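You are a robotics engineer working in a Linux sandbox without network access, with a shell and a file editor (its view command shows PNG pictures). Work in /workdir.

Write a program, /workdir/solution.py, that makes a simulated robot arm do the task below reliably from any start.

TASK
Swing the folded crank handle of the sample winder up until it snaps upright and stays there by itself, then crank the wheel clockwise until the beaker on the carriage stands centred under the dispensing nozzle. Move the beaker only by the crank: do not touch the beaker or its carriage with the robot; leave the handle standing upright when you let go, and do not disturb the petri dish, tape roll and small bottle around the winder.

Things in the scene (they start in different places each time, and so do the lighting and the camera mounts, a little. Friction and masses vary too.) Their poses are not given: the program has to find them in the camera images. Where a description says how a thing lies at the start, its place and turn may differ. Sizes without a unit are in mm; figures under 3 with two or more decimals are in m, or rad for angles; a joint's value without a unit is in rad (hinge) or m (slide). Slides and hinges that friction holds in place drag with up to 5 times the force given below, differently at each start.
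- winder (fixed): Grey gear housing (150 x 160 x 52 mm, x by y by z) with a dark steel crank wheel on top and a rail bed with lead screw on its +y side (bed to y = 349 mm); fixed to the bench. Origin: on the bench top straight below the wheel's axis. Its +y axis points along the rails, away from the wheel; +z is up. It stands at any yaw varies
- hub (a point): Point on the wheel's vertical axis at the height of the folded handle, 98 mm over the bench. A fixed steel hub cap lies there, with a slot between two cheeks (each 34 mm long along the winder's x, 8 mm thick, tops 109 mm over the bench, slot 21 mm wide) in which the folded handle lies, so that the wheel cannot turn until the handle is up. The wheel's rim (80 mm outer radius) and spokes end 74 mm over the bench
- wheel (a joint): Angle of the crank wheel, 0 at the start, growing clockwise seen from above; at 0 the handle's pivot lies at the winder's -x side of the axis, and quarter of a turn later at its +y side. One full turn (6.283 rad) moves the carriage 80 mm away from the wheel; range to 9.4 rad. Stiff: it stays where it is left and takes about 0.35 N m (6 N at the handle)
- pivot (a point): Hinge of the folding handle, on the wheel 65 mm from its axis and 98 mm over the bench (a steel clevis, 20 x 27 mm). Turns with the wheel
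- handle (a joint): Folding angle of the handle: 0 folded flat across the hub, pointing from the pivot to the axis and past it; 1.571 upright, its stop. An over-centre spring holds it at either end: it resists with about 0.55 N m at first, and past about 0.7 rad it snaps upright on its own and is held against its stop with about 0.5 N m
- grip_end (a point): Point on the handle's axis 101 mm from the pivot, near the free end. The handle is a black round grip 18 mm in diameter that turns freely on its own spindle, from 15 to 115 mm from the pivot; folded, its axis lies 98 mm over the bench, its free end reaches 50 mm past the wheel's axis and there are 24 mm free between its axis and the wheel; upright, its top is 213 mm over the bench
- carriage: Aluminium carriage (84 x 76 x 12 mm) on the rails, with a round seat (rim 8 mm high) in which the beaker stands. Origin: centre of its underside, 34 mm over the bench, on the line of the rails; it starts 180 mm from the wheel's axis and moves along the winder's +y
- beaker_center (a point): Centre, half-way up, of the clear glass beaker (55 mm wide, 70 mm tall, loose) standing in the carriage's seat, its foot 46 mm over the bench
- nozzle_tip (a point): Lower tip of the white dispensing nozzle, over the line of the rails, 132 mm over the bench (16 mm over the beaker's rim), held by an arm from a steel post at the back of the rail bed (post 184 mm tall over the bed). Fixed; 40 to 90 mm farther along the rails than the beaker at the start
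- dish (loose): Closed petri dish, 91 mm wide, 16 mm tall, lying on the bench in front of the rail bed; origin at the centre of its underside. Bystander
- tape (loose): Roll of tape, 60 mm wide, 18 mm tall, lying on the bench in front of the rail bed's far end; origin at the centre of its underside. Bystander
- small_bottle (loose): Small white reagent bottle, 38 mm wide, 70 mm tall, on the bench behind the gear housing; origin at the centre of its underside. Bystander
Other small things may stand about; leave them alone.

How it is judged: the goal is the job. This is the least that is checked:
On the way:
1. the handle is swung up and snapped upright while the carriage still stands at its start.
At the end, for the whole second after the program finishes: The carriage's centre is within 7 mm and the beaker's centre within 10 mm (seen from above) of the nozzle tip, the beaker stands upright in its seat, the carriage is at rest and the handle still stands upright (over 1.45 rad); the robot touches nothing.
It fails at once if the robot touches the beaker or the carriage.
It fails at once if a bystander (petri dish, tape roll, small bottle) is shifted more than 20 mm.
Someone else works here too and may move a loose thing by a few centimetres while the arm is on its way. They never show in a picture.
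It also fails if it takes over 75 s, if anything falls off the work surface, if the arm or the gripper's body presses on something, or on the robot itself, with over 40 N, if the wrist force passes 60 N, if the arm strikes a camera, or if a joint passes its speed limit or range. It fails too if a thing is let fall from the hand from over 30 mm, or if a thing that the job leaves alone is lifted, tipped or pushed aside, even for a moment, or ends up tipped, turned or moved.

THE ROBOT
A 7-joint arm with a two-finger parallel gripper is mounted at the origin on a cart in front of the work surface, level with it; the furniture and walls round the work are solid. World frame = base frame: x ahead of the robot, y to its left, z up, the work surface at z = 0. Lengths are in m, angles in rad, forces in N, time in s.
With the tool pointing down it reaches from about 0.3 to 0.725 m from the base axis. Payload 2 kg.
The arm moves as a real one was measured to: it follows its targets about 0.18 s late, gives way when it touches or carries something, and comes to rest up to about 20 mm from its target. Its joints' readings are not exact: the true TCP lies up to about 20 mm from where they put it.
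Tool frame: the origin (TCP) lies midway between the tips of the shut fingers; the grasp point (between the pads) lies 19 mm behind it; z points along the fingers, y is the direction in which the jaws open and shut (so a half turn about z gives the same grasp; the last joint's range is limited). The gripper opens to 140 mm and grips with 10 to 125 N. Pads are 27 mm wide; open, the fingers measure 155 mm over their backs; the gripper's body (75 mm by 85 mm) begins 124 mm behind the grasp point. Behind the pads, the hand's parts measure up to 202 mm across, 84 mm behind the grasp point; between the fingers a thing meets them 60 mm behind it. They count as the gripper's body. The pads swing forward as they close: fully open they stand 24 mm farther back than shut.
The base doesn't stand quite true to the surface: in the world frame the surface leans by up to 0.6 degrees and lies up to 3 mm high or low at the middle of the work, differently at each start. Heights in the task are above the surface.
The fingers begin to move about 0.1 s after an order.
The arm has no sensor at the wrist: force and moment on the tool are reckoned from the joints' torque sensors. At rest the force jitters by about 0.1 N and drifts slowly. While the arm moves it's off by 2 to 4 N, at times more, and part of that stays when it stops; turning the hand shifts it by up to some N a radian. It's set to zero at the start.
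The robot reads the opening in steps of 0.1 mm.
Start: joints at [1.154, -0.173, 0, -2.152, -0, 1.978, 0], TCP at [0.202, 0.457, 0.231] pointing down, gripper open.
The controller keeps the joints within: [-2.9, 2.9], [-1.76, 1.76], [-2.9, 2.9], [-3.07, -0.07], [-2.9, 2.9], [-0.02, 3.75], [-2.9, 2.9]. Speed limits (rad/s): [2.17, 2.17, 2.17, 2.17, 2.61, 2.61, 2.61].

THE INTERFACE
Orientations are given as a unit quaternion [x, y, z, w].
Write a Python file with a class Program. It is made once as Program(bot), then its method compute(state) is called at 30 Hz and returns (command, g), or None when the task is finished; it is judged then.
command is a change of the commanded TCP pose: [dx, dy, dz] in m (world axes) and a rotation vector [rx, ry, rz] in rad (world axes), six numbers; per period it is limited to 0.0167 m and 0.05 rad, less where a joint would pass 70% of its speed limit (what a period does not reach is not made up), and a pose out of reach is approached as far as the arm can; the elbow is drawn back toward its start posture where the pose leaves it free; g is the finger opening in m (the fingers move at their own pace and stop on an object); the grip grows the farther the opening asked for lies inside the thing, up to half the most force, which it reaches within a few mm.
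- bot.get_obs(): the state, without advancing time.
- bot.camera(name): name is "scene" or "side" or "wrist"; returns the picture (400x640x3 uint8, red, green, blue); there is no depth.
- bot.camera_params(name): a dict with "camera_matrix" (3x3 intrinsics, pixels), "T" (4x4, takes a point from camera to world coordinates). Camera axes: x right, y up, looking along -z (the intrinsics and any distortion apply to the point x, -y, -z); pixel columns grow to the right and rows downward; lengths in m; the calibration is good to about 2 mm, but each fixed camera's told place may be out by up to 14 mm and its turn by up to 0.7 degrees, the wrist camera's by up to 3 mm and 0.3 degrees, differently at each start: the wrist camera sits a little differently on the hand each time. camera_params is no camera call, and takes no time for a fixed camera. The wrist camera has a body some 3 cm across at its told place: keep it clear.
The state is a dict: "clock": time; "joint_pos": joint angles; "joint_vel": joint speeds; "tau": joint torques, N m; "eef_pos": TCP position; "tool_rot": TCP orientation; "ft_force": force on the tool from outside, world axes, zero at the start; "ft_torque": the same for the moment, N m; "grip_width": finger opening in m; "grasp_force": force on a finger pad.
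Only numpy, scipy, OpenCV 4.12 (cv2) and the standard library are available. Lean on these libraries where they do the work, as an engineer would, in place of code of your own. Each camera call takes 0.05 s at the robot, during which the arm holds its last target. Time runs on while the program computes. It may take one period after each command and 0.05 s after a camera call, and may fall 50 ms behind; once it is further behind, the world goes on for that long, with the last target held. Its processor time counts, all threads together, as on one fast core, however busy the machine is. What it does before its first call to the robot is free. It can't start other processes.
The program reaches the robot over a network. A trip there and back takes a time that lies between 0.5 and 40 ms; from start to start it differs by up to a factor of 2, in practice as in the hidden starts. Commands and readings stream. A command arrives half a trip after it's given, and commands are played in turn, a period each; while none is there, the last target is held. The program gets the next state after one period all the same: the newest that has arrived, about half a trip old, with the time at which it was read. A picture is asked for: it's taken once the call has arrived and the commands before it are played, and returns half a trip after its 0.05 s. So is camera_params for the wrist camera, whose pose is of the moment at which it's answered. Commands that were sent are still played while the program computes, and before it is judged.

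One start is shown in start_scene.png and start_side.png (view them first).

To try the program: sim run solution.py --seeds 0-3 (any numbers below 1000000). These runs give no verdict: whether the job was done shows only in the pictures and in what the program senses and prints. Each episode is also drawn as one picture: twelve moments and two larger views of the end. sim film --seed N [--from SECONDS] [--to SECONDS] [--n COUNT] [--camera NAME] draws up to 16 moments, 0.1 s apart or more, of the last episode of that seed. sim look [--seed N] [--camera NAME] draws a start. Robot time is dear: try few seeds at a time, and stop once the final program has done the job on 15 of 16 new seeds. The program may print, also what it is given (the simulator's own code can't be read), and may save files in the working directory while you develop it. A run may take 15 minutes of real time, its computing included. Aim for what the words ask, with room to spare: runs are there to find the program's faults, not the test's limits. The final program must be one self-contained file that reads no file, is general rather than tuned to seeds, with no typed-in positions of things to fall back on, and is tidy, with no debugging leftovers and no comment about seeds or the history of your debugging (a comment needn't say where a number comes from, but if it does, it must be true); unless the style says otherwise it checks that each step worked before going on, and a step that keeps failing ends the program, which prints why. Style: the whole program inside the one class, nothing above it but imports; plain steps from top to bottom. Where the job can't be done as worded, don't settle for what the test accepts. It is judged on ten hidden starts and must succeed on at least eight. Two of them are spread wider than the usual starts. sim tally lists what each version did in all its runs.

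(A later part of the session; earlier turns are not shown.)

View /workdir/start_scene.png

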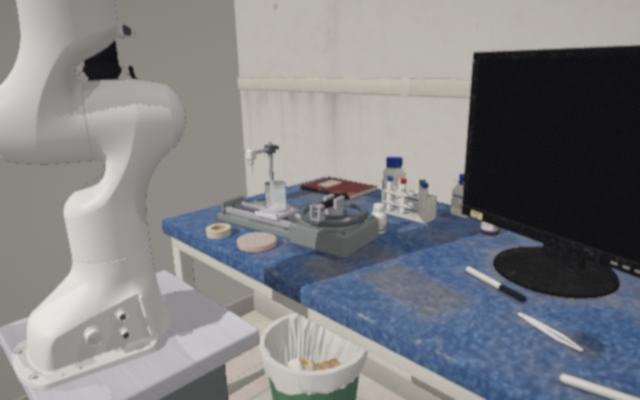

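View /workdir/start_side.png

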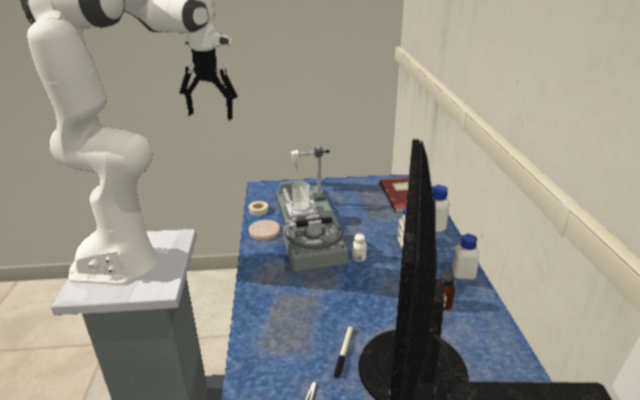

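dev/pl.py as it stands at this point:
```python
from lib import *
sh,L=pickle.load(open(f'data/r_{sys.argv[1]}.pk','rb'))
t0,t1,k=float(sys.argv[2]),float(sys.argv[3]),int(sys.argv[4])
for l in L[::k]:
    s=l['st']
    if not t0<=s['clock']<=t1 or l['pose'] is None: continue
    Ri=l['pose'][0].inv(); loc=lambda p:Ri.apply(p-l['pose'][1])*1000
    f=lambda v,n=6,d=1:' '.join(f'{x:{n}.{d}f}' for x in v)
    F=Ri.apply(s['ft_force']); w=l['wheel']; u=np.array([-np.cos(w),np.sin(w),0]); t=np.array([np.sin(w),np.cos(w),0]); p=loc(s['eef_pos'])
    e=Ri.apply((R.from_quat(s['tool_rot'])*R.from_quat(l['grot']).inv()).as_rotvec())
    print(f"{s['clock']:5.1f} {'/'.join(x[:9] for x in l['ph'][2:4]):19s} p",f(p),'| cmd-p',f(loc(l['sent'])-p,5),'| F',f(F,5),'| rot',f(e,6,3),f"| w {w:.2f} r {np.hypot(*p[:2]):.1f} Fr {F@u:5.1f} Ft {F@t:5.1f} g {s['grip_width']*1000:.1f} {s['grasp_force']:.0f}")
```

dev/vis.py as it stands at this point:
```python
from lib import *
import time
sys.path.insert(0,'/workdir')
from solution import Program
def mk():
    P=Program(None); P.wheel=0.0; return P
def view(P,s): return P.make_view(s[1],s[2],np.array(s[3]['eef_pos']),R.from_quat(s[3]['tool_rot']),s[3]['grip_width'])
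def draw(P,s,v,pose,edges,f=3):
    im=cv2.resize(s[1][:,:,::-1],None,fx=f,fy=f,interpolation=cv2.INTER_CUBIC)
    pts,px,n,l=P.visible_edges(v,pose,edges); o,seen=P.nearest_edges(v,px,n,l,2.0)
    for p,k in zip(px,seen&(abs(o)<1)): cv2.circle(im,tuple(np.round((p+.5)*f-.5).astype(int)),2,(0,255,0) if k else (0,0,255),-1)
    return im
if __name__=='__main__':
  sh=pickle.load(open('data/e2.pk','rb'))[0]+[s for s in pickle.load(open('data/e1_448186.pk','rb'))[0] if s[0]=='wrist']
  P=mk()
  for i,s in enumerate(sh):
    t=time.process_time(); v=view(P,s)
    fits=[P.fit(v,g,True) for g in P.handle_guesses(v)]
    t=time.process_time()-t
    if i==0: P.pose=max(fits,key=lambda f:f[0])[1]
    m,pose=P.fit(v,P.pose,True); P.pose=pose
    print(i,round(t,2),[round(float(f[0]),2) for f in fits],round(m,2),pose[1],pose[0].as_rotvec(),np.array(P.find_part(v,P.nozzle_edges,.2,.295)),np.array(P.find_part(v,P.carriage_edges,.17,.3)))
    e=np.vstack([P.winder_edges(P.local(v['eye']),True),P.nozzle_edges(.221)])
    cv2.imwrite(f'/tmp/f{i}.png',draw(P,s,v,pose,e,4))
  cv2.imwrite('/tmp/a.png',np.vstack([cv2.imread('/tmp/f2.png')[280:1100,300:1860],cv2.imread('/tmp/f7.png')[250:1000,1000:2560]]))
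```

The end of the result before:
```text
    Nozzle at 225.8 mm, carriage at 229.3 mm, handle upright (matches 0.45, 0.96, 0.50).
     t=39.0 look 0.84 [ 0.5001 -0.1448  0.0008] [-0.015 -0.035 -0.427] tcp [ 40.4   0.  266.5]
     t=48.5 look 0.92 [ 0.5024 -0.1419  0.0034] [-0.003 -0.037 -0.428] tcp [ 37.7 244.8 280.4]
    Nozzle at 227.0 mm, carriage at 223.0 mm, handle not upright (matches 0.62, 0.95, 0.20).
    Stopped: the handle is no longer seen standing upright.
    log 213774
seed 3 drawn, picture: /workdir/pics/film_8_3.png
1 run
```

```bash
cd /workdir; python3 dev/pl.py 213774 8.4 16 8;python3 dev/pl.py 213774 24 34 6; python3 dev/pl.py 213774 42 46.5 4; cat > dev/insp.py <<'E'
from vis import *
out=[]
for f in sys.argv[1:]:
  sh,L=pickle.load(open(f'data/r_{f}.pk','rb'))
  for s in sh[1:]:
    P=mk(); P.wheel=s[5]; P.pose=s[4]; v=view(P,s)
    if P.local(v['eye'])[1]<0.15: continue
    m,P.pose=P.fit(v,s[4],False); eye=P.local(v['eye'])
    n=P.find_part(v,P.nozzle_edges,.195,.3); c=P.find_part(v,P.carriage_edges,.17,.305); arc=.065*(c[1]-.18)/P.LEAD
    h=P.find_part(v,lambda a:P.upright_handle_edges(eye,a),arc-.012,arc+.012)
    print(f,round(m,2),np.array(n),np.array(c),np.array(h),'wheel',round(s[5],3),round(arc/.065,3),round(h[1]/.065,3))
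    out.append(draw(P,s,v,P.pose,np.vstack([P.nozzle_edges(n[1]),P.carriage_edges(c[1]),P.upright_handle_edges(eye,h[1])]),4)[400:1200,1000:1500])
cv2.imwrite('/tmp/a.png',np.vstack([np.hstack((out+[out[0]*0]*3)[i:i+4]) for i in range(0,min(len(out),8),4)]))
E
python3 dev/insp.py 213774 s4
```

View /tmp/a.png

```text
  8.7 grasp_fol/move      p   39.0   -1.9  122.4 | cmd-p   2.3   5.3   5.2 | F   0.4  -2.1  -2.5 | rot -0.003  0.003 -0.014 | w 0.00 r 39.0 Fr  -0.4 Ft  -2.1 g 56.0 0
  9.0 grasp_fol/move      p   38.8   -0.6  122.3 | cmd-p   2.3   4.6   5.3 | F   1.0  -1.7  -2.6 | rot -0.002  0.003 -0.013 | w 0.00 r 38.8 Fr  -1.0 Ft  -1.7 g 56.0 0
  9.2 grasp_fol/move      p   38.6    0.8  122.3 | cmd-p   2.2   3.1   5.9 | F   0.3  -2.0  -2.4 | rot -0.002  0.003 -0.010 | w 0.00 r 38.6 Fr  -0.3 Ft  -2.0 g 56.0 0
  9.5 grasp_fol/move      p   38.8    0.5  122.4 | cmd-p   2.0   3.3  -8.6 | F   0.1  -1.9  -2.5 | rot -0.001  0.003 -0.011 | w 0.00 r 38.8 Fr  -0.1 Ft  -1.9 g 56.0 0
  9.8 grasp_fol/move      p   39.1    0.6  115.9 | cmd-p   1.6   3.3 -22.6 | F   0.4  -1.4  -1.3 | rot  0.000 -0.004 -0.011 | w 0.00 r 39.1 Fr  -0.4 Ft  -1.4 g 56.0 0
 10.1 grasp_fol/move      p   38.0    0.2   94.6 | cmd-p   2.8   3.6 -11.7 | F  -0.1  -1.0  -1.3 | rot -0.001 -0.003 -0.011 | w 0.00 r 38.0 Fr   0.1 Ft  -1.0 g 56.0 0
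 10.3 grasp_fol/move      p   37.9    0.0   82.4 | cmd-p   2.9   3.8   0.0 | F   0.8  -2.7  -2.1 | rot -0.003  0.001 -0.011 | w 0.00 r 37.9 Fr  -0.8 Ft  -2.7 g 56.0 0
 10.6 grasp_fol/move      p   38.2    0.1   82.2 | cmd-p   2.5   3.6  -1.8 | F  -0.0  -2.5  -1.8 | rot -0.002 -0.000 -0.010 | w 0.00 r 38.2 Fr   0.0 Ft  -2.5 g 56.0 0
 10.8 grasp_fol/move      p   38.5    0.1   81.9 | cmd-p   2.0   3.6  -3.5 | F   0.1  -2.5  -1.5 | rot -0.001 -0.001 -0.005 | w 0.00 r 38.5 Fr  -0.1 Ft  -2.5 g 56.0 0
 11.1 grasp_fol/set_openi p   38.1   -0.0   80.0 | cmd-p   2.3   3.7  -2.0 | F   0.6  -2.2  -1.8 | rot  0.000 -0.001 -0.002 | w 0.00 r 38.1 Fr  -0.6 Ft  -2.2 g 50.1 0
 11.4 grasp_fol/set_openi p   38.1    1.1   79.4 | cmd-p   2.3   2.6  -1.4 | F  -0.9  -1.4  -1.3 | rot  0.003 -0.001 -0.000 | w 0.00 r 38.1 Fr   0.9 Ft  -1.4 g 16.6 28
 11.7 swing_han           p   38.0    1.3   79.4 | cmd-p   2.4   3.6   2.5 | F  -0.9  -2.6  -1.6 | rot  0.004 -0.000  0.000 | w 0.00 r 38.1 Fr   0.9 Ft  -2.6 g 16.6 28
 11.9 swing_han           p   38.0    1.4   79.4 | cmd-p   1.6   3.6  12.2 | F  -0.9  -2.8  -2.3 | rot  0.004 -0.000  0.000 | w 0.00 r 38.1 Fr   0.9 Ft  -2.8 g 16.6 28
 12.2 swing_han           p   38.3    1.4   80.0 | cmd-p  -1.6   3.5  25.8 | F  -2.3  -3.1  -7.4 | rot  0.005 -0.002 -0.000 | w 0.00 r 38.4 Fr   2.3 Ft  -3.1 g 16.6 27
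 12.4 swing_han           p   38.3    1.5   83.2 | cmd-p  -8.0   3.5  39.6 | F  -0.6  -3.4 -13.1 | rot  0.006 -0.003 -0.000 | w 0.00 r 38.3 Fr   0.6 Ft  -3.4 g 16.6 27
 12.7 swing_han           p   37.0    1.3   97.2 | cmd-p -17.2   3.6  43.0 | F   0.6  -4.5 -13.1 | rot  0.008 -0.007 -0.001 | w 0.00 r 37.1 Fr  -0.6 Ft  -4.5 g 16.6 27
 13.0 swing_han           p   31.2    1.0  118.9 | cmd-p -25.8   3.9  36.8 | F   2.4  -4.1 -12.2 | rot  0.011 -0.011 -0.001 | w 0.00 r 31.2 Fr  -2.4 Ft  -4.1 g 16.6 27
 13.2 swing_han           p   20.4    0.7  139.6 | cmd-p -32.0   4.2  28.2 | F   2.7  -5.6  -8.5 | rot  0.015 -0.019  0.001 | w 0.00 r 20.5 Fr  -2.7 Ft  -5.6 g 16.6 27
 13.5 swing_han           p    5.9    0.5  156.9 | cmd-p -34.8   4.4  18.8 | F   2.9  -4.0  -5.7 | rot  0.016 -0.026  0.006 | w 0.00 r 5.9 Fr  -2.9 Ft  -4.0 g 16.6 28
 13.8 swing_han           p  -10.1    0.3  169.4 | cmd-p -34.3   4.6  10.4 | F   1.9  -6.0  -2.2 | rot  0.018 -0.032  0.012 | w 0.00 r 10.1 Fr  -1.9 Ft  -6.0 g 16.6 28
 14.1 swing_han           p  -25.7    0.2  177.4 | cmd-p -30.4   4.7   3.8 | F   1.3  -4.6  -0.9 | rot  0.019 -0.035  0.017 | w 0.00 r 25.7 Fr  -1.3 Ft  -4.6 g 16.6 29
 14.3 swing_han           p  -38.4    0.1  181.6 | cmd-p -23.7   4.8  -0.3 | F   1.2  -4.9  -0.7 | rot  0.019 -0.037  0.021 | w 0.00 r 38.4 Fr  -1.2 Ft  -4.9 g 16.6 29
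 14.6 swing_han/wait      p  -45.7    0.0  183.3 | cmd-p -16.9   4.9  -1.9 | F   0.1  -5.2   0.2 | rot  0.019 -0.038  0.023 | w 0.00 r 45.7 Fr  -0.1 Ft  -5.2 g 16.6 29
 14.8 back_off/set_openi  p  -47.1    0.0  183.5 | cmd-p -15.4   4.9  -2.2 | F  -0.6  -5.0  -0.2 | rot  0.020 -0.038  0.024 | w 0.00 r 47.1 Fr   0.6 Ft  -5.0 g 16.6 29
 15.1 back_off/set_openi  p  -51.3    0.8  180.8 | cmd-p -11.3   4.1   0.5 | F   0.7  -3.3  -2.7 | rot  0.017 -0.029  0.026 | w 0.00 r 51.3 Fr  -0.7 Ft  -3.3 g 47.2 0
 15.4 back_off/move       p  -54.1    2.2  178.5 | cmd-p  -8.2   2.8   5.4 | F   0.6  -2.5  -1.1 | rot  0.015 -0.024  0.028 | w 0.00 r 54.1 Fr  -0.6 Ft  -2.5 g 56.0 0
 15.7 back_off/move       p  -54.7    2.1  179.0 | cmd-p  -4.1   3.0  30.8 | F   1.0  -1.9  -1.4 | rot  0.015 -0.023  0.028 | w 0.00 r 54.7 Fr  -1.0 Ft  -1.9 g 56.0 0
 15.9 back_off/move       p  -54.4    1.9  200.7 | cmd-p   0.6   3.3  47.1 | F   0.9  -2.1  -2.0 | rot  0.015 -0.019  0.028 | w 0.00 r 54.4 Fr  -0.9 Ft  -2.1 g 56.0 0
 24.2 grasp_upr/move      p  -68.3    4.7  160.3 | cmd-p   6.6  -0.2  -0.5 | F  -0.7  -1.8  -0.4 | rot  0.008 -0.002  0.006 | w 0.06 r 68.5 Fr   0.6 Ft  -1.8 g 56.0 0
 24.4 grasp_upr/move      p  -68.0    4.7  160.3 | cmd-p   7.8  -0.5  -0.7 | F  -1.3  -1.5  -0.2 | rot  0.007 -0.003  0.003 | w 0.06 r 68.2 Fr   1.2 Ft  -1.5 g 56.0 0
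 24.6 grasp_upr/set_openi p  -67.8    4.7  160.2 | cmd-p   8.6  -0.7  -0.6 | F  -1.1  -1.5  -0.3 | rot  0.007 -0.003  0.001 | w 0.06 r 68.0 Fr   1.0 Ft  -1.5 g 56.0 0
 24.8 grasp_upr/set_openi p  -67.7    4.7  159.4 | cmd-p   8.5  -0.7   0.2 | F  -1.0  -1.8  -0.4 | rot  0.006 -0.003 -0.000 | w 0.06 r 67.9 Fr   0.9 Ft  -1.9 g 33.7 0
 25.0 grasp_upr/set_openi p  -67.3    4.2  159.4 | cmd-p   8.1  -0.1   0.1 | F  -4.2  -3.0   2.8 | rot  0.004 -0.003  0.000 | w 0.06 r 67.5 Fr   4.0 Ft  -3.3 g 16.4 62
 25.2 crank               p  -67.3    4.1  159.4 | cmd-p   3.2   1.8  -0.5 | F  -4.6  -2.2   2.6 | rot  0.004 -0.003 -0.000 | w 0.06 r 67.5 Fr   4.4 Ft  -2.5 g 16.4 62
 25.4 crank               p  -67.4    4.3  159.4 | cmd-p   1.2   7.0  -0.5 | F  -3.7  -4.1   2.5 | rot  0.004 -0.003 -0.002 | w 0.07 r 67.5 Fr   3.5 Ft  -4.3 g 16.4 62
 25.6 crank               p  -67.4    4.7  159.5 | cmd-p  -0.1  16.4  -0.5 | F  -3.1  -6.5   1.7 | rot  0.000 -0.004 -0.004 | w 0.07 r 67.6 Fr   2.6 Ft  -6.7 g 16.4 62
 25.8 crank               p  -67.9    7.9  159.5 | cmd-p   3.2  28.3  -0.6 | F   2.0  -8.1  -2.2 | rot -0.003 -0.005 -0.007 | w 0.12 r 68.3 Fr  -2.9 Ft  -7.8 g 16.4 61
 26.0 crank               p  -66.9   16.6  159.7 | cmd-p  13.5  36.4  -0.7 | F   3.9  -7.8  -2.4 | rot -0.007 -0.012 -0.008 | w 0.25 r 69.0 Fr  -5.7 Ft  -6.6 g 16.4 61
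 26.2 crank               p  -62.7   29.8  159.8 | cmd-p  26.4  36.9  -0.9 | F  -1.3  -6.8   0.2 | rot -0.011 -0.013 -0.007 | w 0.46 r 69.4 Fr  -1.8 Ft  -6.7 g 16.4 62
 26.4 crank               p  -52.6   46.3  159.9 | cmd-p  35.3  26.8  -0.9 | F  -4.6  -5.3   2.5 | rot -0.010 -0.013 -0.002 | w 0.75 r 70.1 Fr  -0.2 Ft  -7.0 g 16.4 62
 26.6 crank               p  -37.9   59.4  159.8 | cmd-p  32.7  15.1  -0.8 | F  -5.0  -3.3   1.9 | rot -0.007 -0.007  0.003 | w 1.03 r 70.4 Fr  -0.3 Ft  -6.0 g 16.4 62
 26.8 crank               p  -22.8   66.6  159.6 | cmd-p  27.8   9.2  -0.6 | F  -4.8  -3.2   1.8 | rot -0.004 -0.005  0.005 | w 1.27 r 70.4 Fr  -1.6 Ft  -5.5 g 16.4 62
 27.0 crank               p  -11.8   69.4  159.4 | cmd-p  21.3   6.2  -0.4 | F  -3.7  -4.1   2.7 | rot -0.002 -0.003  0.003 | w 1.44 r 70.4 Fr  -3.6 Ft  -4.2 g 16.4 62
 27.2 crank               p   -4.8   70.0  159.2 | cmd-p  17.0   5.5  -0.3 | F  -3.7  -4.7   2.3 | rot -0.002 -0.002  0.000 | w 1.54 r 70.2 Fr  -4.6 Ft  -3.9 g 16.4 62
 27.4 crank               p   -1.5   70.0  159.2 | cmd-p  18.1   5.0  -0.2 | F  -4.8  -5.4   1.6 | rot -0.002 -0.001 -0.002 | w 1.58 r 70.1 Fr  -5.5 Ft  -4.8 g 16.4 62
 27.6 crank               p    1.4   69.9  159.1 | cmd-p  24.4   3.8  -0.2 | F  -6.4  -4.6   0.2 | rot -0.001 -0.000 -0.004 | w 1.63 r 69.9 Fr  -5.0 Ft  -6.1 g 16.4 62
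 27.8 crank               p    7.2   69.3  159.0 | cmd-p  32.6  -0.2  -0.1 | F  -5.9  -5.0   0.0 | rot -0.001  0.001 -0.008 | w 1.71 r 69.7 Fr  -5.8 Ft  -5.1 g 16.4 62
 28.0 crank               p   17.6   66.8  158.8 | cmd-p  37.4  -8.5   0.1 | F  -6.5  -5.2   1.8 | rot -0.001  0.003 -0.018 | w 1.86 r 69.1 Fr  -6.8 Ft  -4.7 g 16.4 62
 28.2 crank               p   31.4   60.4  158.5 | cmd-p  34.8 -16.9   0.5 | F  -7.2  -1.4   1.0 | rot -0.002  0.004 -0.021 | w 2.08 r 68.1 Fr  -4.7 Ft  -5.6 g 16.4 62
 28.4 crank               p   44.7   49.5  158.1 | cmd-p  27.3 -19.1   0.9 | F  -5.1  -0.8   1.7 | rot -0.002  0.003 -0.016 | w 2.33 r 66.7 Fr  -4.1 Ft  -3.2 g 16.4 62
 28.6 crank               p   53.4   38.2  157.8 | cmd-p  20.9 -14.5   1.2 | F  -5.3   1.2   1.0 | rot  0.000  0.003 -0.012 | w 2.54 r 65.6 Fr  -3.7 Ft  -4.0 g 16.4 62
 28.8 crank               p   57.0   31.4  157.7 | cmd-p  18.1  -9.2   1.3 | F  -5.9   2.4   0.9 | rot  0.001  0.003 -0.009 | w 2.65 r 65.1 Fr  -4.1 Ft  -4.8 g 16.4 62
 29.0 crank               p   57.6   30.0  157.6 | cmd-p  18.9  -9.5   1.3 | F  -5.8   2.5   0.7 | rot  0.001  0.004 -0.007 | w 2.68 r 65.0 Fr  -4.1 Ft  -4.8 g 16.4 62
 29.2 crank               p   57.8   29.5  157.6 | cmd-p  22.8 -16.9   1.4 | F  -6.6   3.2   0.5 | rot  0.001  0.004 -0.004 | w 2.69 r 64.9 Fr  -4.5 Ft  -5.8 g 16.4 62
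 29.4 crank               p   59.6   25.0  157.5 | cmd-p  24.0 -29.5   1.4 | F  -7.7   3.0   1.3 | rot  0.002  0.005 -0.002 | w 2.76 r 64.6 Fr  -6.0 Ft  -5.6 g 16.4 62
 29.6 crank               p   62.7   12.5  157.3 | cmd-p  15.8 -40.4   1.7 | F  -5.8   4.1   1.8 | rot  0.004  0.007 -0.001 | w 2.95 r 63.9 Fr  -4.9 Ft  -5.1 g 16.4 62
 29.8 crank               p   63.0   -5.8  157.0 | cmd-p   2.0 -39.3   2.0 | F  -9.2   6.5   4.0 | rot  0.007  0.013  0.000 | w 3.23 r 63.3 Fr  -9.8 Ft  -5.6 g 16.4 62
 30.0 crank               p   58.8  -20.7  156.8 | cmd-p  -1.5 -27.4   2.2 | F  -3.6   6.2   0.3 | rot  0.010  0.019  0.000 | w 3.47 r 62.3 Fr  -5.4 Ft  -4.7 g 16.4 62
 30.2 crank               p   55.6  -27.5  156.7 | cmd-p   3.2 -17.1   2.2 | F  -1.4   4.7   0.7 | rot  0.011  0.013 -0.002 | w 3.58 r 62.0 Fr  -3.2 Ft  -3.7 g 16.4 62
 30.4 crank               p   55.4  -27.7  156.8 | cmd-p   7.3 -12.1   2.2 | F  -0.5   4.5   0.3 | rot  0.012  0.008 -0.002 | w 3.59 r 62.0 Fr  -2.4 Ft  -3.9 g 16.4 62
 30.6 crank               p   55.5  -27.4  156.8 | cmd-p   8.0 -12.6   2.2 | F  -0.7   2.5   0.3 | rot  0.012  0.007 -0.002 | w 3.58 r 61.9 Fr  -1.7 Ft  -1.9 g 16.4 62
 30.8 crank               p   55.5  -27.4  156.8 | cmd-p   7.4 -15.2   2.2 | F  -1.0   2.8   0.5 | rot  0.011  0.007 -0.001 | w 3.58 r 61.9 Fr  -2.1 Ft  -2.0 g 16.4 62
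 31.0 crank               p   55.5  -27.5  156.8 | cmd-p   6.0 -18.8   2.2 | F  -1.2   3.3   0.7 | rot  0.011  0.007 -0.001 | w 3.58 r 61.9 Fr  -2.5 Ft  -2.4 g 16.4 62
 31.2 crank               p   55.5  -27.6  156.8 | cmd-p   3.9 -23.2   2.2 | F  -1.2   4.6   0.6 | rot  0.011  0.007 -0.001 | w 3.59 r 62.0 Fr  -3.1 Ft  -3.7 g 16.4 62
 31.4 crank               p   55.4  -28.0  156.8 | cmd-p   1.0 -28.1   2.2 | F  -1.3   5.9   0.7 | rot  0.011  0.006 -0.001 | w 3.59 r 62.1 Fr  -3.7 Ft  -4.8 g 16.4 62
 31.6 crank               p   53.7  -31.0  156.8 | cmd-p  -4.3 -31.4   2.2 | F  -1.5   6.9   0.7 | rot  0.011  0.005 -0.004 | w 3.65 r 62.1 Fr  -4.6 Ft  -5.3 g 16.4 62
 31.8 crank/relax         p   50.1  -36.5  156.7 | cmd-p   0.5 -16.9   1.3 | F   0.4   5.5   0.9 | rot  0.011  0.002 -0.005 | w 3.68 r 61.9 Fr  -2.4 Ft  -4.9 g 16.4 62
 32.0 crank/relax         p   47.9  -38.5  156.8 | cmd-p   9.9   4.9  -0.5 | F   0.7   0.6   0.1 | rot  0.008 -0.002 -0.001 | w 3.68 r 61.5 Fr   0.3 Ft  -0.9 g 16.4 62
 32.2 crank/relax         p   48.0  -37.7  156.8 | cmd-p   9.8   4.1  -0.6 | F   0.2  -4.0   1.2 | rot -0.006 -0.003  0.016 | w 3.68 r 61.1 Fr   2.2 Ft   3.3 g 16.4 62
 32.4 crank/relax         p   48.0  -37.7  156.8 | cmd-p   9.8   4.1  -0.6 | F  -0.2  -4.1   1.2 | rot -0.007 -0.003  0.015 | w 3.68 r 61.1 Fr   1.9 Ft   3.6 g 16.4 62
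 32.6 back_off/set_openi  p   48.0  -37.8  156.8 | cmd-p   9.8   4.1  -0.6 | F  -0.5  -4.0   1.2 | rot -0.007 -0.003  0.012 | w 3.68 r 61.1 Fr   1.6 Ft   3.7 g 16.4 62
 32.8 back_off/set_openi  p   49.7  -36.2  156.2 | cmd-p   8.1   2.6   0.1 | F   0.7  -1.7  -0.9 | rot -0.007 -0.008  0.010 | w 3.68 r 61.5 Fr   1.5 Ft   1.1 g 47.2 0
 33.0 back_off/move       p   50.3  -33.9  155.6 | cmd-p   7.5   0.3   0.9 | F   1.3  -1.8  -0.8 | rot -0.006 -0.009  0.011 | w 3.68 r 60.7 Fr   2.0 Ft   0.8 g 56.0 0
 33.2 back_off/move       p   50.3  -33.9  155.6 | cmd-p   7.6   0.1  11.9 | F   1.3  -1.6  -0.8 | rot -0.006 -0.009  0.012 | w 3.68 r 60.7 Fr   2.0 Ft   0.7 g 56.0 0
 33.4 back_off/move       p   53.3  -33.7  158.3 | cmd-p   5.1  -0.3  32.1 | F   0.3  -2.6  -1.8 | rot -0.006 -0.015  0.011 | w 3.68 r 63.0 Fr   1.5 Ft   2.1 g 56.0 0
 33.6 back_off/move       p   61.8  -33.1  172.7 | cmd-p  -2.9  -1.1  46.5 | F   1.0  -2.8  -3.6 | rot -0.005 -0.031  0.011 | w 3.68 r 70.1 Fr   2.2 Ft   1.9 g 56.0 0
 33.8 back_off/move       p   63.7  -33.1  200.9 | cmd-p  -4.3  -1.3  47.1 | F   0.8  -2.1  -3.5 | rot -0.005 -0.032  0.010 | w 3.68 r 71.8 Fr   1.7 Ft   1.4 g 56.0 0
 34.0 back_off/move       p   63.9  -33.3  233.1 | cmd-p  -4.0  -1.3  37.7 | F   1.2  -1.6  -2.0 | rot -0.004 -0.035  0.010 | w 3.68 r 72.0 Fr   1.8 Ft   0.8 g 56.0 0
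 42.0 grasp_upr/move      p   49.6  -43.1  159.2 | cmd-p   2.3   3.9   2.1 | F   1.1  -1.4  -2.1 | rot -0.004  0.001  0.001 | w 3.85 r 65.7 Fr   1.7 Ft   0.4 g 56.0 0
 42.1 grasp_upr/set_openi p   49.6  -43.0  159.2 | cmd-p   2.3   3.8   2.1 | F   1.3  -1.7  -2.3 | rot -0.003  0.001  0.001 | w 3.85 r 65.6 Fr   2.1 Ft   0.4 g 56.0 0
 42.3 grasp_upr/set_openi p   49.6  -42.9  159.2 | cmd-p   2.3   3.6   2.1 | F   1.1  -1.8  -2.5 | rot -0.002  0.001  0.001 | w 3.85 r 65.5 Fr   2.0 Ft   0.7 g 33.7 0
 42.4 grasp_upr/set_openi p   49.9  -39.8  159.6 | cmd-p   1.9   0.5   1.6 | F   0.0  -0.5  -2.1 | rot  0.004 -0.001  0.000 | w 3.85 r 63.8 Fr   0.3 Ft   0.3 g 16.3 62
 42.5 crank               p   49.9  -39.8  159.6 | cmd-p   2.9   3.3   1.2 | F  -0.1  -0.1  -2.4 | rot  0.004 -0.001  0.000 | w 3.85 r 63.8 Fr   0.0 Ft   0.2 g 16.3 62
 42.7 crank               p   49.9  -39.6  159.6 | cmd-p   4.3   4.1   1.3 | F  -0.3  -1.5  -2.5 | rot  0.004 -0.001  0.001 | w 3.85 r 63.7 Fr   0.8 Ft   1.3 g 16.3 62
 42.8 crank               p   49.9  -39.6  159.6 | cmd-p   6.7   6.0   1.3 | F   0.0  -1.9  -2.6 | rot  0.004 -0.001  0.001 | w 3.85 r 63.7 Fr   1.3 Ft   1.4 g 16.3 62
 43.0 crank               p   49.9  -39.5  159.6 | cmd-p  10.3   9.0   1.3 | F  -0.1  -2.7  -2.7 | rot  0.004 -0.001  0.001 | w 3.85 r 63.6 Fr   1.7 Ft   2.1 g 16.3 62
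 43.1 crank               p   49.9  -39.3  159.6 | cmd-p  14.8  12.8   1.2 | F   0.1  -3.9  -2.6 | rot  0.004 -0.001  0.001 | w 3.85 r 63.5 Fr   2.6 Ft   2.9 g 16.3 62
 43.2 crank               p   50.3  -39.1  159.6 | cmd-p  19.3  17.4   1.2 | F  -3.5  -5.4   0.2 | rot  0.004 -0.001  0.002 | w 3.84 r 63.7 Fr   0.8 Ft   6.4 g 16.3 62
 43.4 crank               p   51.5  -37.7  159.7 | cmd-p  22.7  23.2   1.2 | F  -4.6  -6.1  -0.6 | rot  0.003 -0.002  0.005 | w 3.81 r 63.8 Fr   0.2 Ft   7.6 g 16.3 62
 43.5 crank               p   54.8  -33.4  159.7 | cmd-p  22.1  29.5   1.2 | F  -4.7  -5.9   0.9 | rot  0.004 -0.004  0.012 | w 3.73 r 64.2 Fr  -0.6 Ft   7.5 g 16.3 62
 43.6 crank               p   59.0  -26.2  159.7 | cmd-p  17.2  32.1   1.2 | F  -4.8  -7.1   1.1 | rot  0.004 -0.006  0.020 | w 3.60 r 64.5 Fr  -1.1 Ft   8.5 g 16.3 62
 43.8 crank/relax         p   62.5  -17.6  159.7 | cmd-p  10.0  18.4   1.2 | F  -4.8  -7.7   1.2 | rot  0.004 -0.007  0.021 | w 3.57 r 64.9 Fr  -1.2 Ft   9.0 g 16.3 62
 43.9 crank/relax         p   64.3  -10.2  159.8 | cmd-p   0.7  -5.2   1.2 | F  -2.7  -5.6   0.7 | rot  0.003 -0.008  0.021 | w 3.57 r 65.1 Fr  -0.2 Ft   6.3 g 16.3 62
 44.0 crank/relax         p   64.4  -10.3  159.8 | cmd-p  -0.9  -8.4   1.2 | F  -3.2  -0.2   0.4 | rot  0.003 -0.008  0.020 | w 3.57 r 65.2 Fr  -2.8 Ft   1.5 g 16.3 62
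 44.1 crank/relax         p   64.4  -10.5  159.7 | cmd-p  -0.9  -8.2   1.2 | F  -3.4   1.4   0.9 | rot  0.005 -0.008  0.017 | w 3.57 r 65.2 Fr  -3.7 Ft   0.1 g 16.3 62
 44.3 crank/relax         p   64.4  -10.6  159.7 | cmd-p  -0.9  -8.1   1.2 | F  -3.4   1.5   0.9 | rot  0.006 -0.008  0.016 | w 3.57 r 65.2 Fr  -3.7 Ft   0.0 g 16.3 62
 44.4 crank/relax         p   64.4  -10.6  159.7 | cmd-p  -0.9  -8.1   1.2 | F  -3.4   1.5   0.9 | rot  0.006 -0.008  0.016 | w 3.57 r 65.2 Fr  -3.7 Ft  -0.0 g 16.3 62
 44.5 back_off/set_openi  p   64.4  -10.6  159.7 | cmd-p  -0.9  -8.1   1.2 | F  -3.5   1.5   1.0 | rot  0.006 -0.008  0.016 | w 3.57 r 65.2 Fr  -3.8 Ft   0.1 g 16.3 62
 44.7 back_off/set_openi  p   64.2  -11.3  159.4 | cmd-p  -0.7  -7.5   1.5 | F  -0.9  -0.6  -2.3 | rot  0.006 -0.007  0.015 | w 3.57 r 65.2 Fr  -0.6 Ft   0.9 g 30.4 0
 44.8 back_off/set_openi  p   64.7  -15.7  159.4 | cmd-p  -1.2  -3.0   1.6 | F   0.1  -0.3  -2.0 | rot  0.005 -0.007  0.007 | w 3.57 r 66.6 Fr   0.3 Ft   0.2 g 55.9 0
 45.0 back_off/move       p   64.9  -18.2  159.3 | cmd-p  -1.5  -0.6   1.9 | F  -0.6  -1.7  -1.8 | rot  0.005 -0.007  0.003 | w 3.57 r 67.4 Fr   0.2 Ft   1.8 g 56.0 0
 45.1 back_off/move       p   65.0  -18.3  159.3 | cmd-p  -1.1  -0.3   7.7 | F  -0.8  -1.7  -2.2 | rot  0.005 -0.007  0.003 | w 3.57 r 67.5 Fr  -0.0 Ft   1.9 g 56.0 0
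 45.2 back_off/move       p   65.0  -18.3  159.3 | cmd-p  -0.2  -0.0  19.7 | F  -0.5  -1.5  -2.2 | rot  0.005 -0.007  0.003 | w 3.57 r 67.5 Fr   0.2 Ft   1.6 g 56.0 0
 45.4 back_off/move       p   66.3  -18.2  160.8 | cmd-p  -0.4   0.2  34.7 | F  -1.5  -1.3  -3.4 | rot  0.005 -0.010  0.003 | w 3.57 r 68.7 Fr  -0.8 Ft   1.8 g 56.0 0
 45.5 back_off/move       p   69.0  -18.0  169.4 | cmd-p  -1.8   0.5  45.1 | F   0.0  -1.5  -3.4 | rot  0.006 -0.015  0.003 | w 3.57 r 71.3 Fr   0.7 Ft   1.4 g 56.0 0
 45.6 back_off/move       p   70.7  -18.1  186.0 | cmd-p  -2.1   1.1  48.2 | F  -0.5  -1.5  -3.9 | rot  0.006 -0.015  0.003 | w 3.57 r 73.0 Fr   0.2 Ft   1.6 g 56.0 0
 45.8 back_off/move       p   72.1  -18.2  207.0 | cmd-p  -2.2   1.7  45.7 | F  -0.6  -1.4  -2.4 | rot  0.006 -0.017  0.002 | w 3.57 r 74.4 Fr   0.0 Ft   1.5 g 56.0 0
 45.9 back_off/move       p   73.2  -18.4  228.5 | cmd-p  -2.2   2.2  39.7 | F   1.1  -1.2  -1.1 | rot  0.006 -0.019  0.002 | w 3.57 r 75.5 Fr   1.5 Ft   0.6 g 56.0 0
 46.0 back_off/move       p   74.3  -18.6  247.8 | cmd-p  -2.5   2.6  31.1 | F   0.1  -2.9  -3.1 | rot  0.006 -0.020  0.002 | w 3.57 r 76.6 Fr   1.3 Ft   2.6 g 56.0 0
 46.1 back_off/move       p   75.5  -18.7  263.2 | cmd-p  -3.5   2.8  19.7 | F  -0.6  -3.8  -2.2 | rot  0.006 -0.022  0.001 | w 3.57 r 77.8 Fr   1.0 Ft   3.7 g 56.0 0
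 46.3 back_off/wait       p   76.9  -18.7  273.3 | cmd-p  -4.8   2.8   9.6 | F   0.8  -2.1  -1.9 | rot  0.006 -0.023  0.001 | w 3.57 r 79.1 Fr   1.6 Ft   1.5 g 56.0 0
 46.4 inspect/look_from   p   77.7  -18.7  277.2 | cmd-p  -5.8   4.7   5.7 | F   1.1  -1.6  -2.0 | rot  0.006 -0.024  0.001 | w 3.57 r 79.9 Fr   1.6 Ft   1.0 g 56.0 0
213774 0.87 [0.9821 0.227 ] [0.898  0.1808] [0.85   0.0041] wheel 0.0 0.059 0.063
213774 0.92 [0.4464 0.2258] [0.9592 0.2293] [0.5    0.2504] wheel 3.676 3.868 3.853
213774 0.92 [0.625 0.227] [0.949 0.223] [0.2   0.219] wheel 3.566 3.377 3.37
s4 0.87 [0.9821 0.227 ] [0.898  0.1808] [0.85   0.0041] wheel 0.0 0.059 0.063
s4 0.92 [0.4464 0.2258] [0.949  0.2293] [0.9    0.2504] wheel 3.686 3.868 3.853
s4 0.92 [0.4464 0.2255] [0.9388 0.2233] [0.35  0.219] wheel 3.567 3.397 3.37
```

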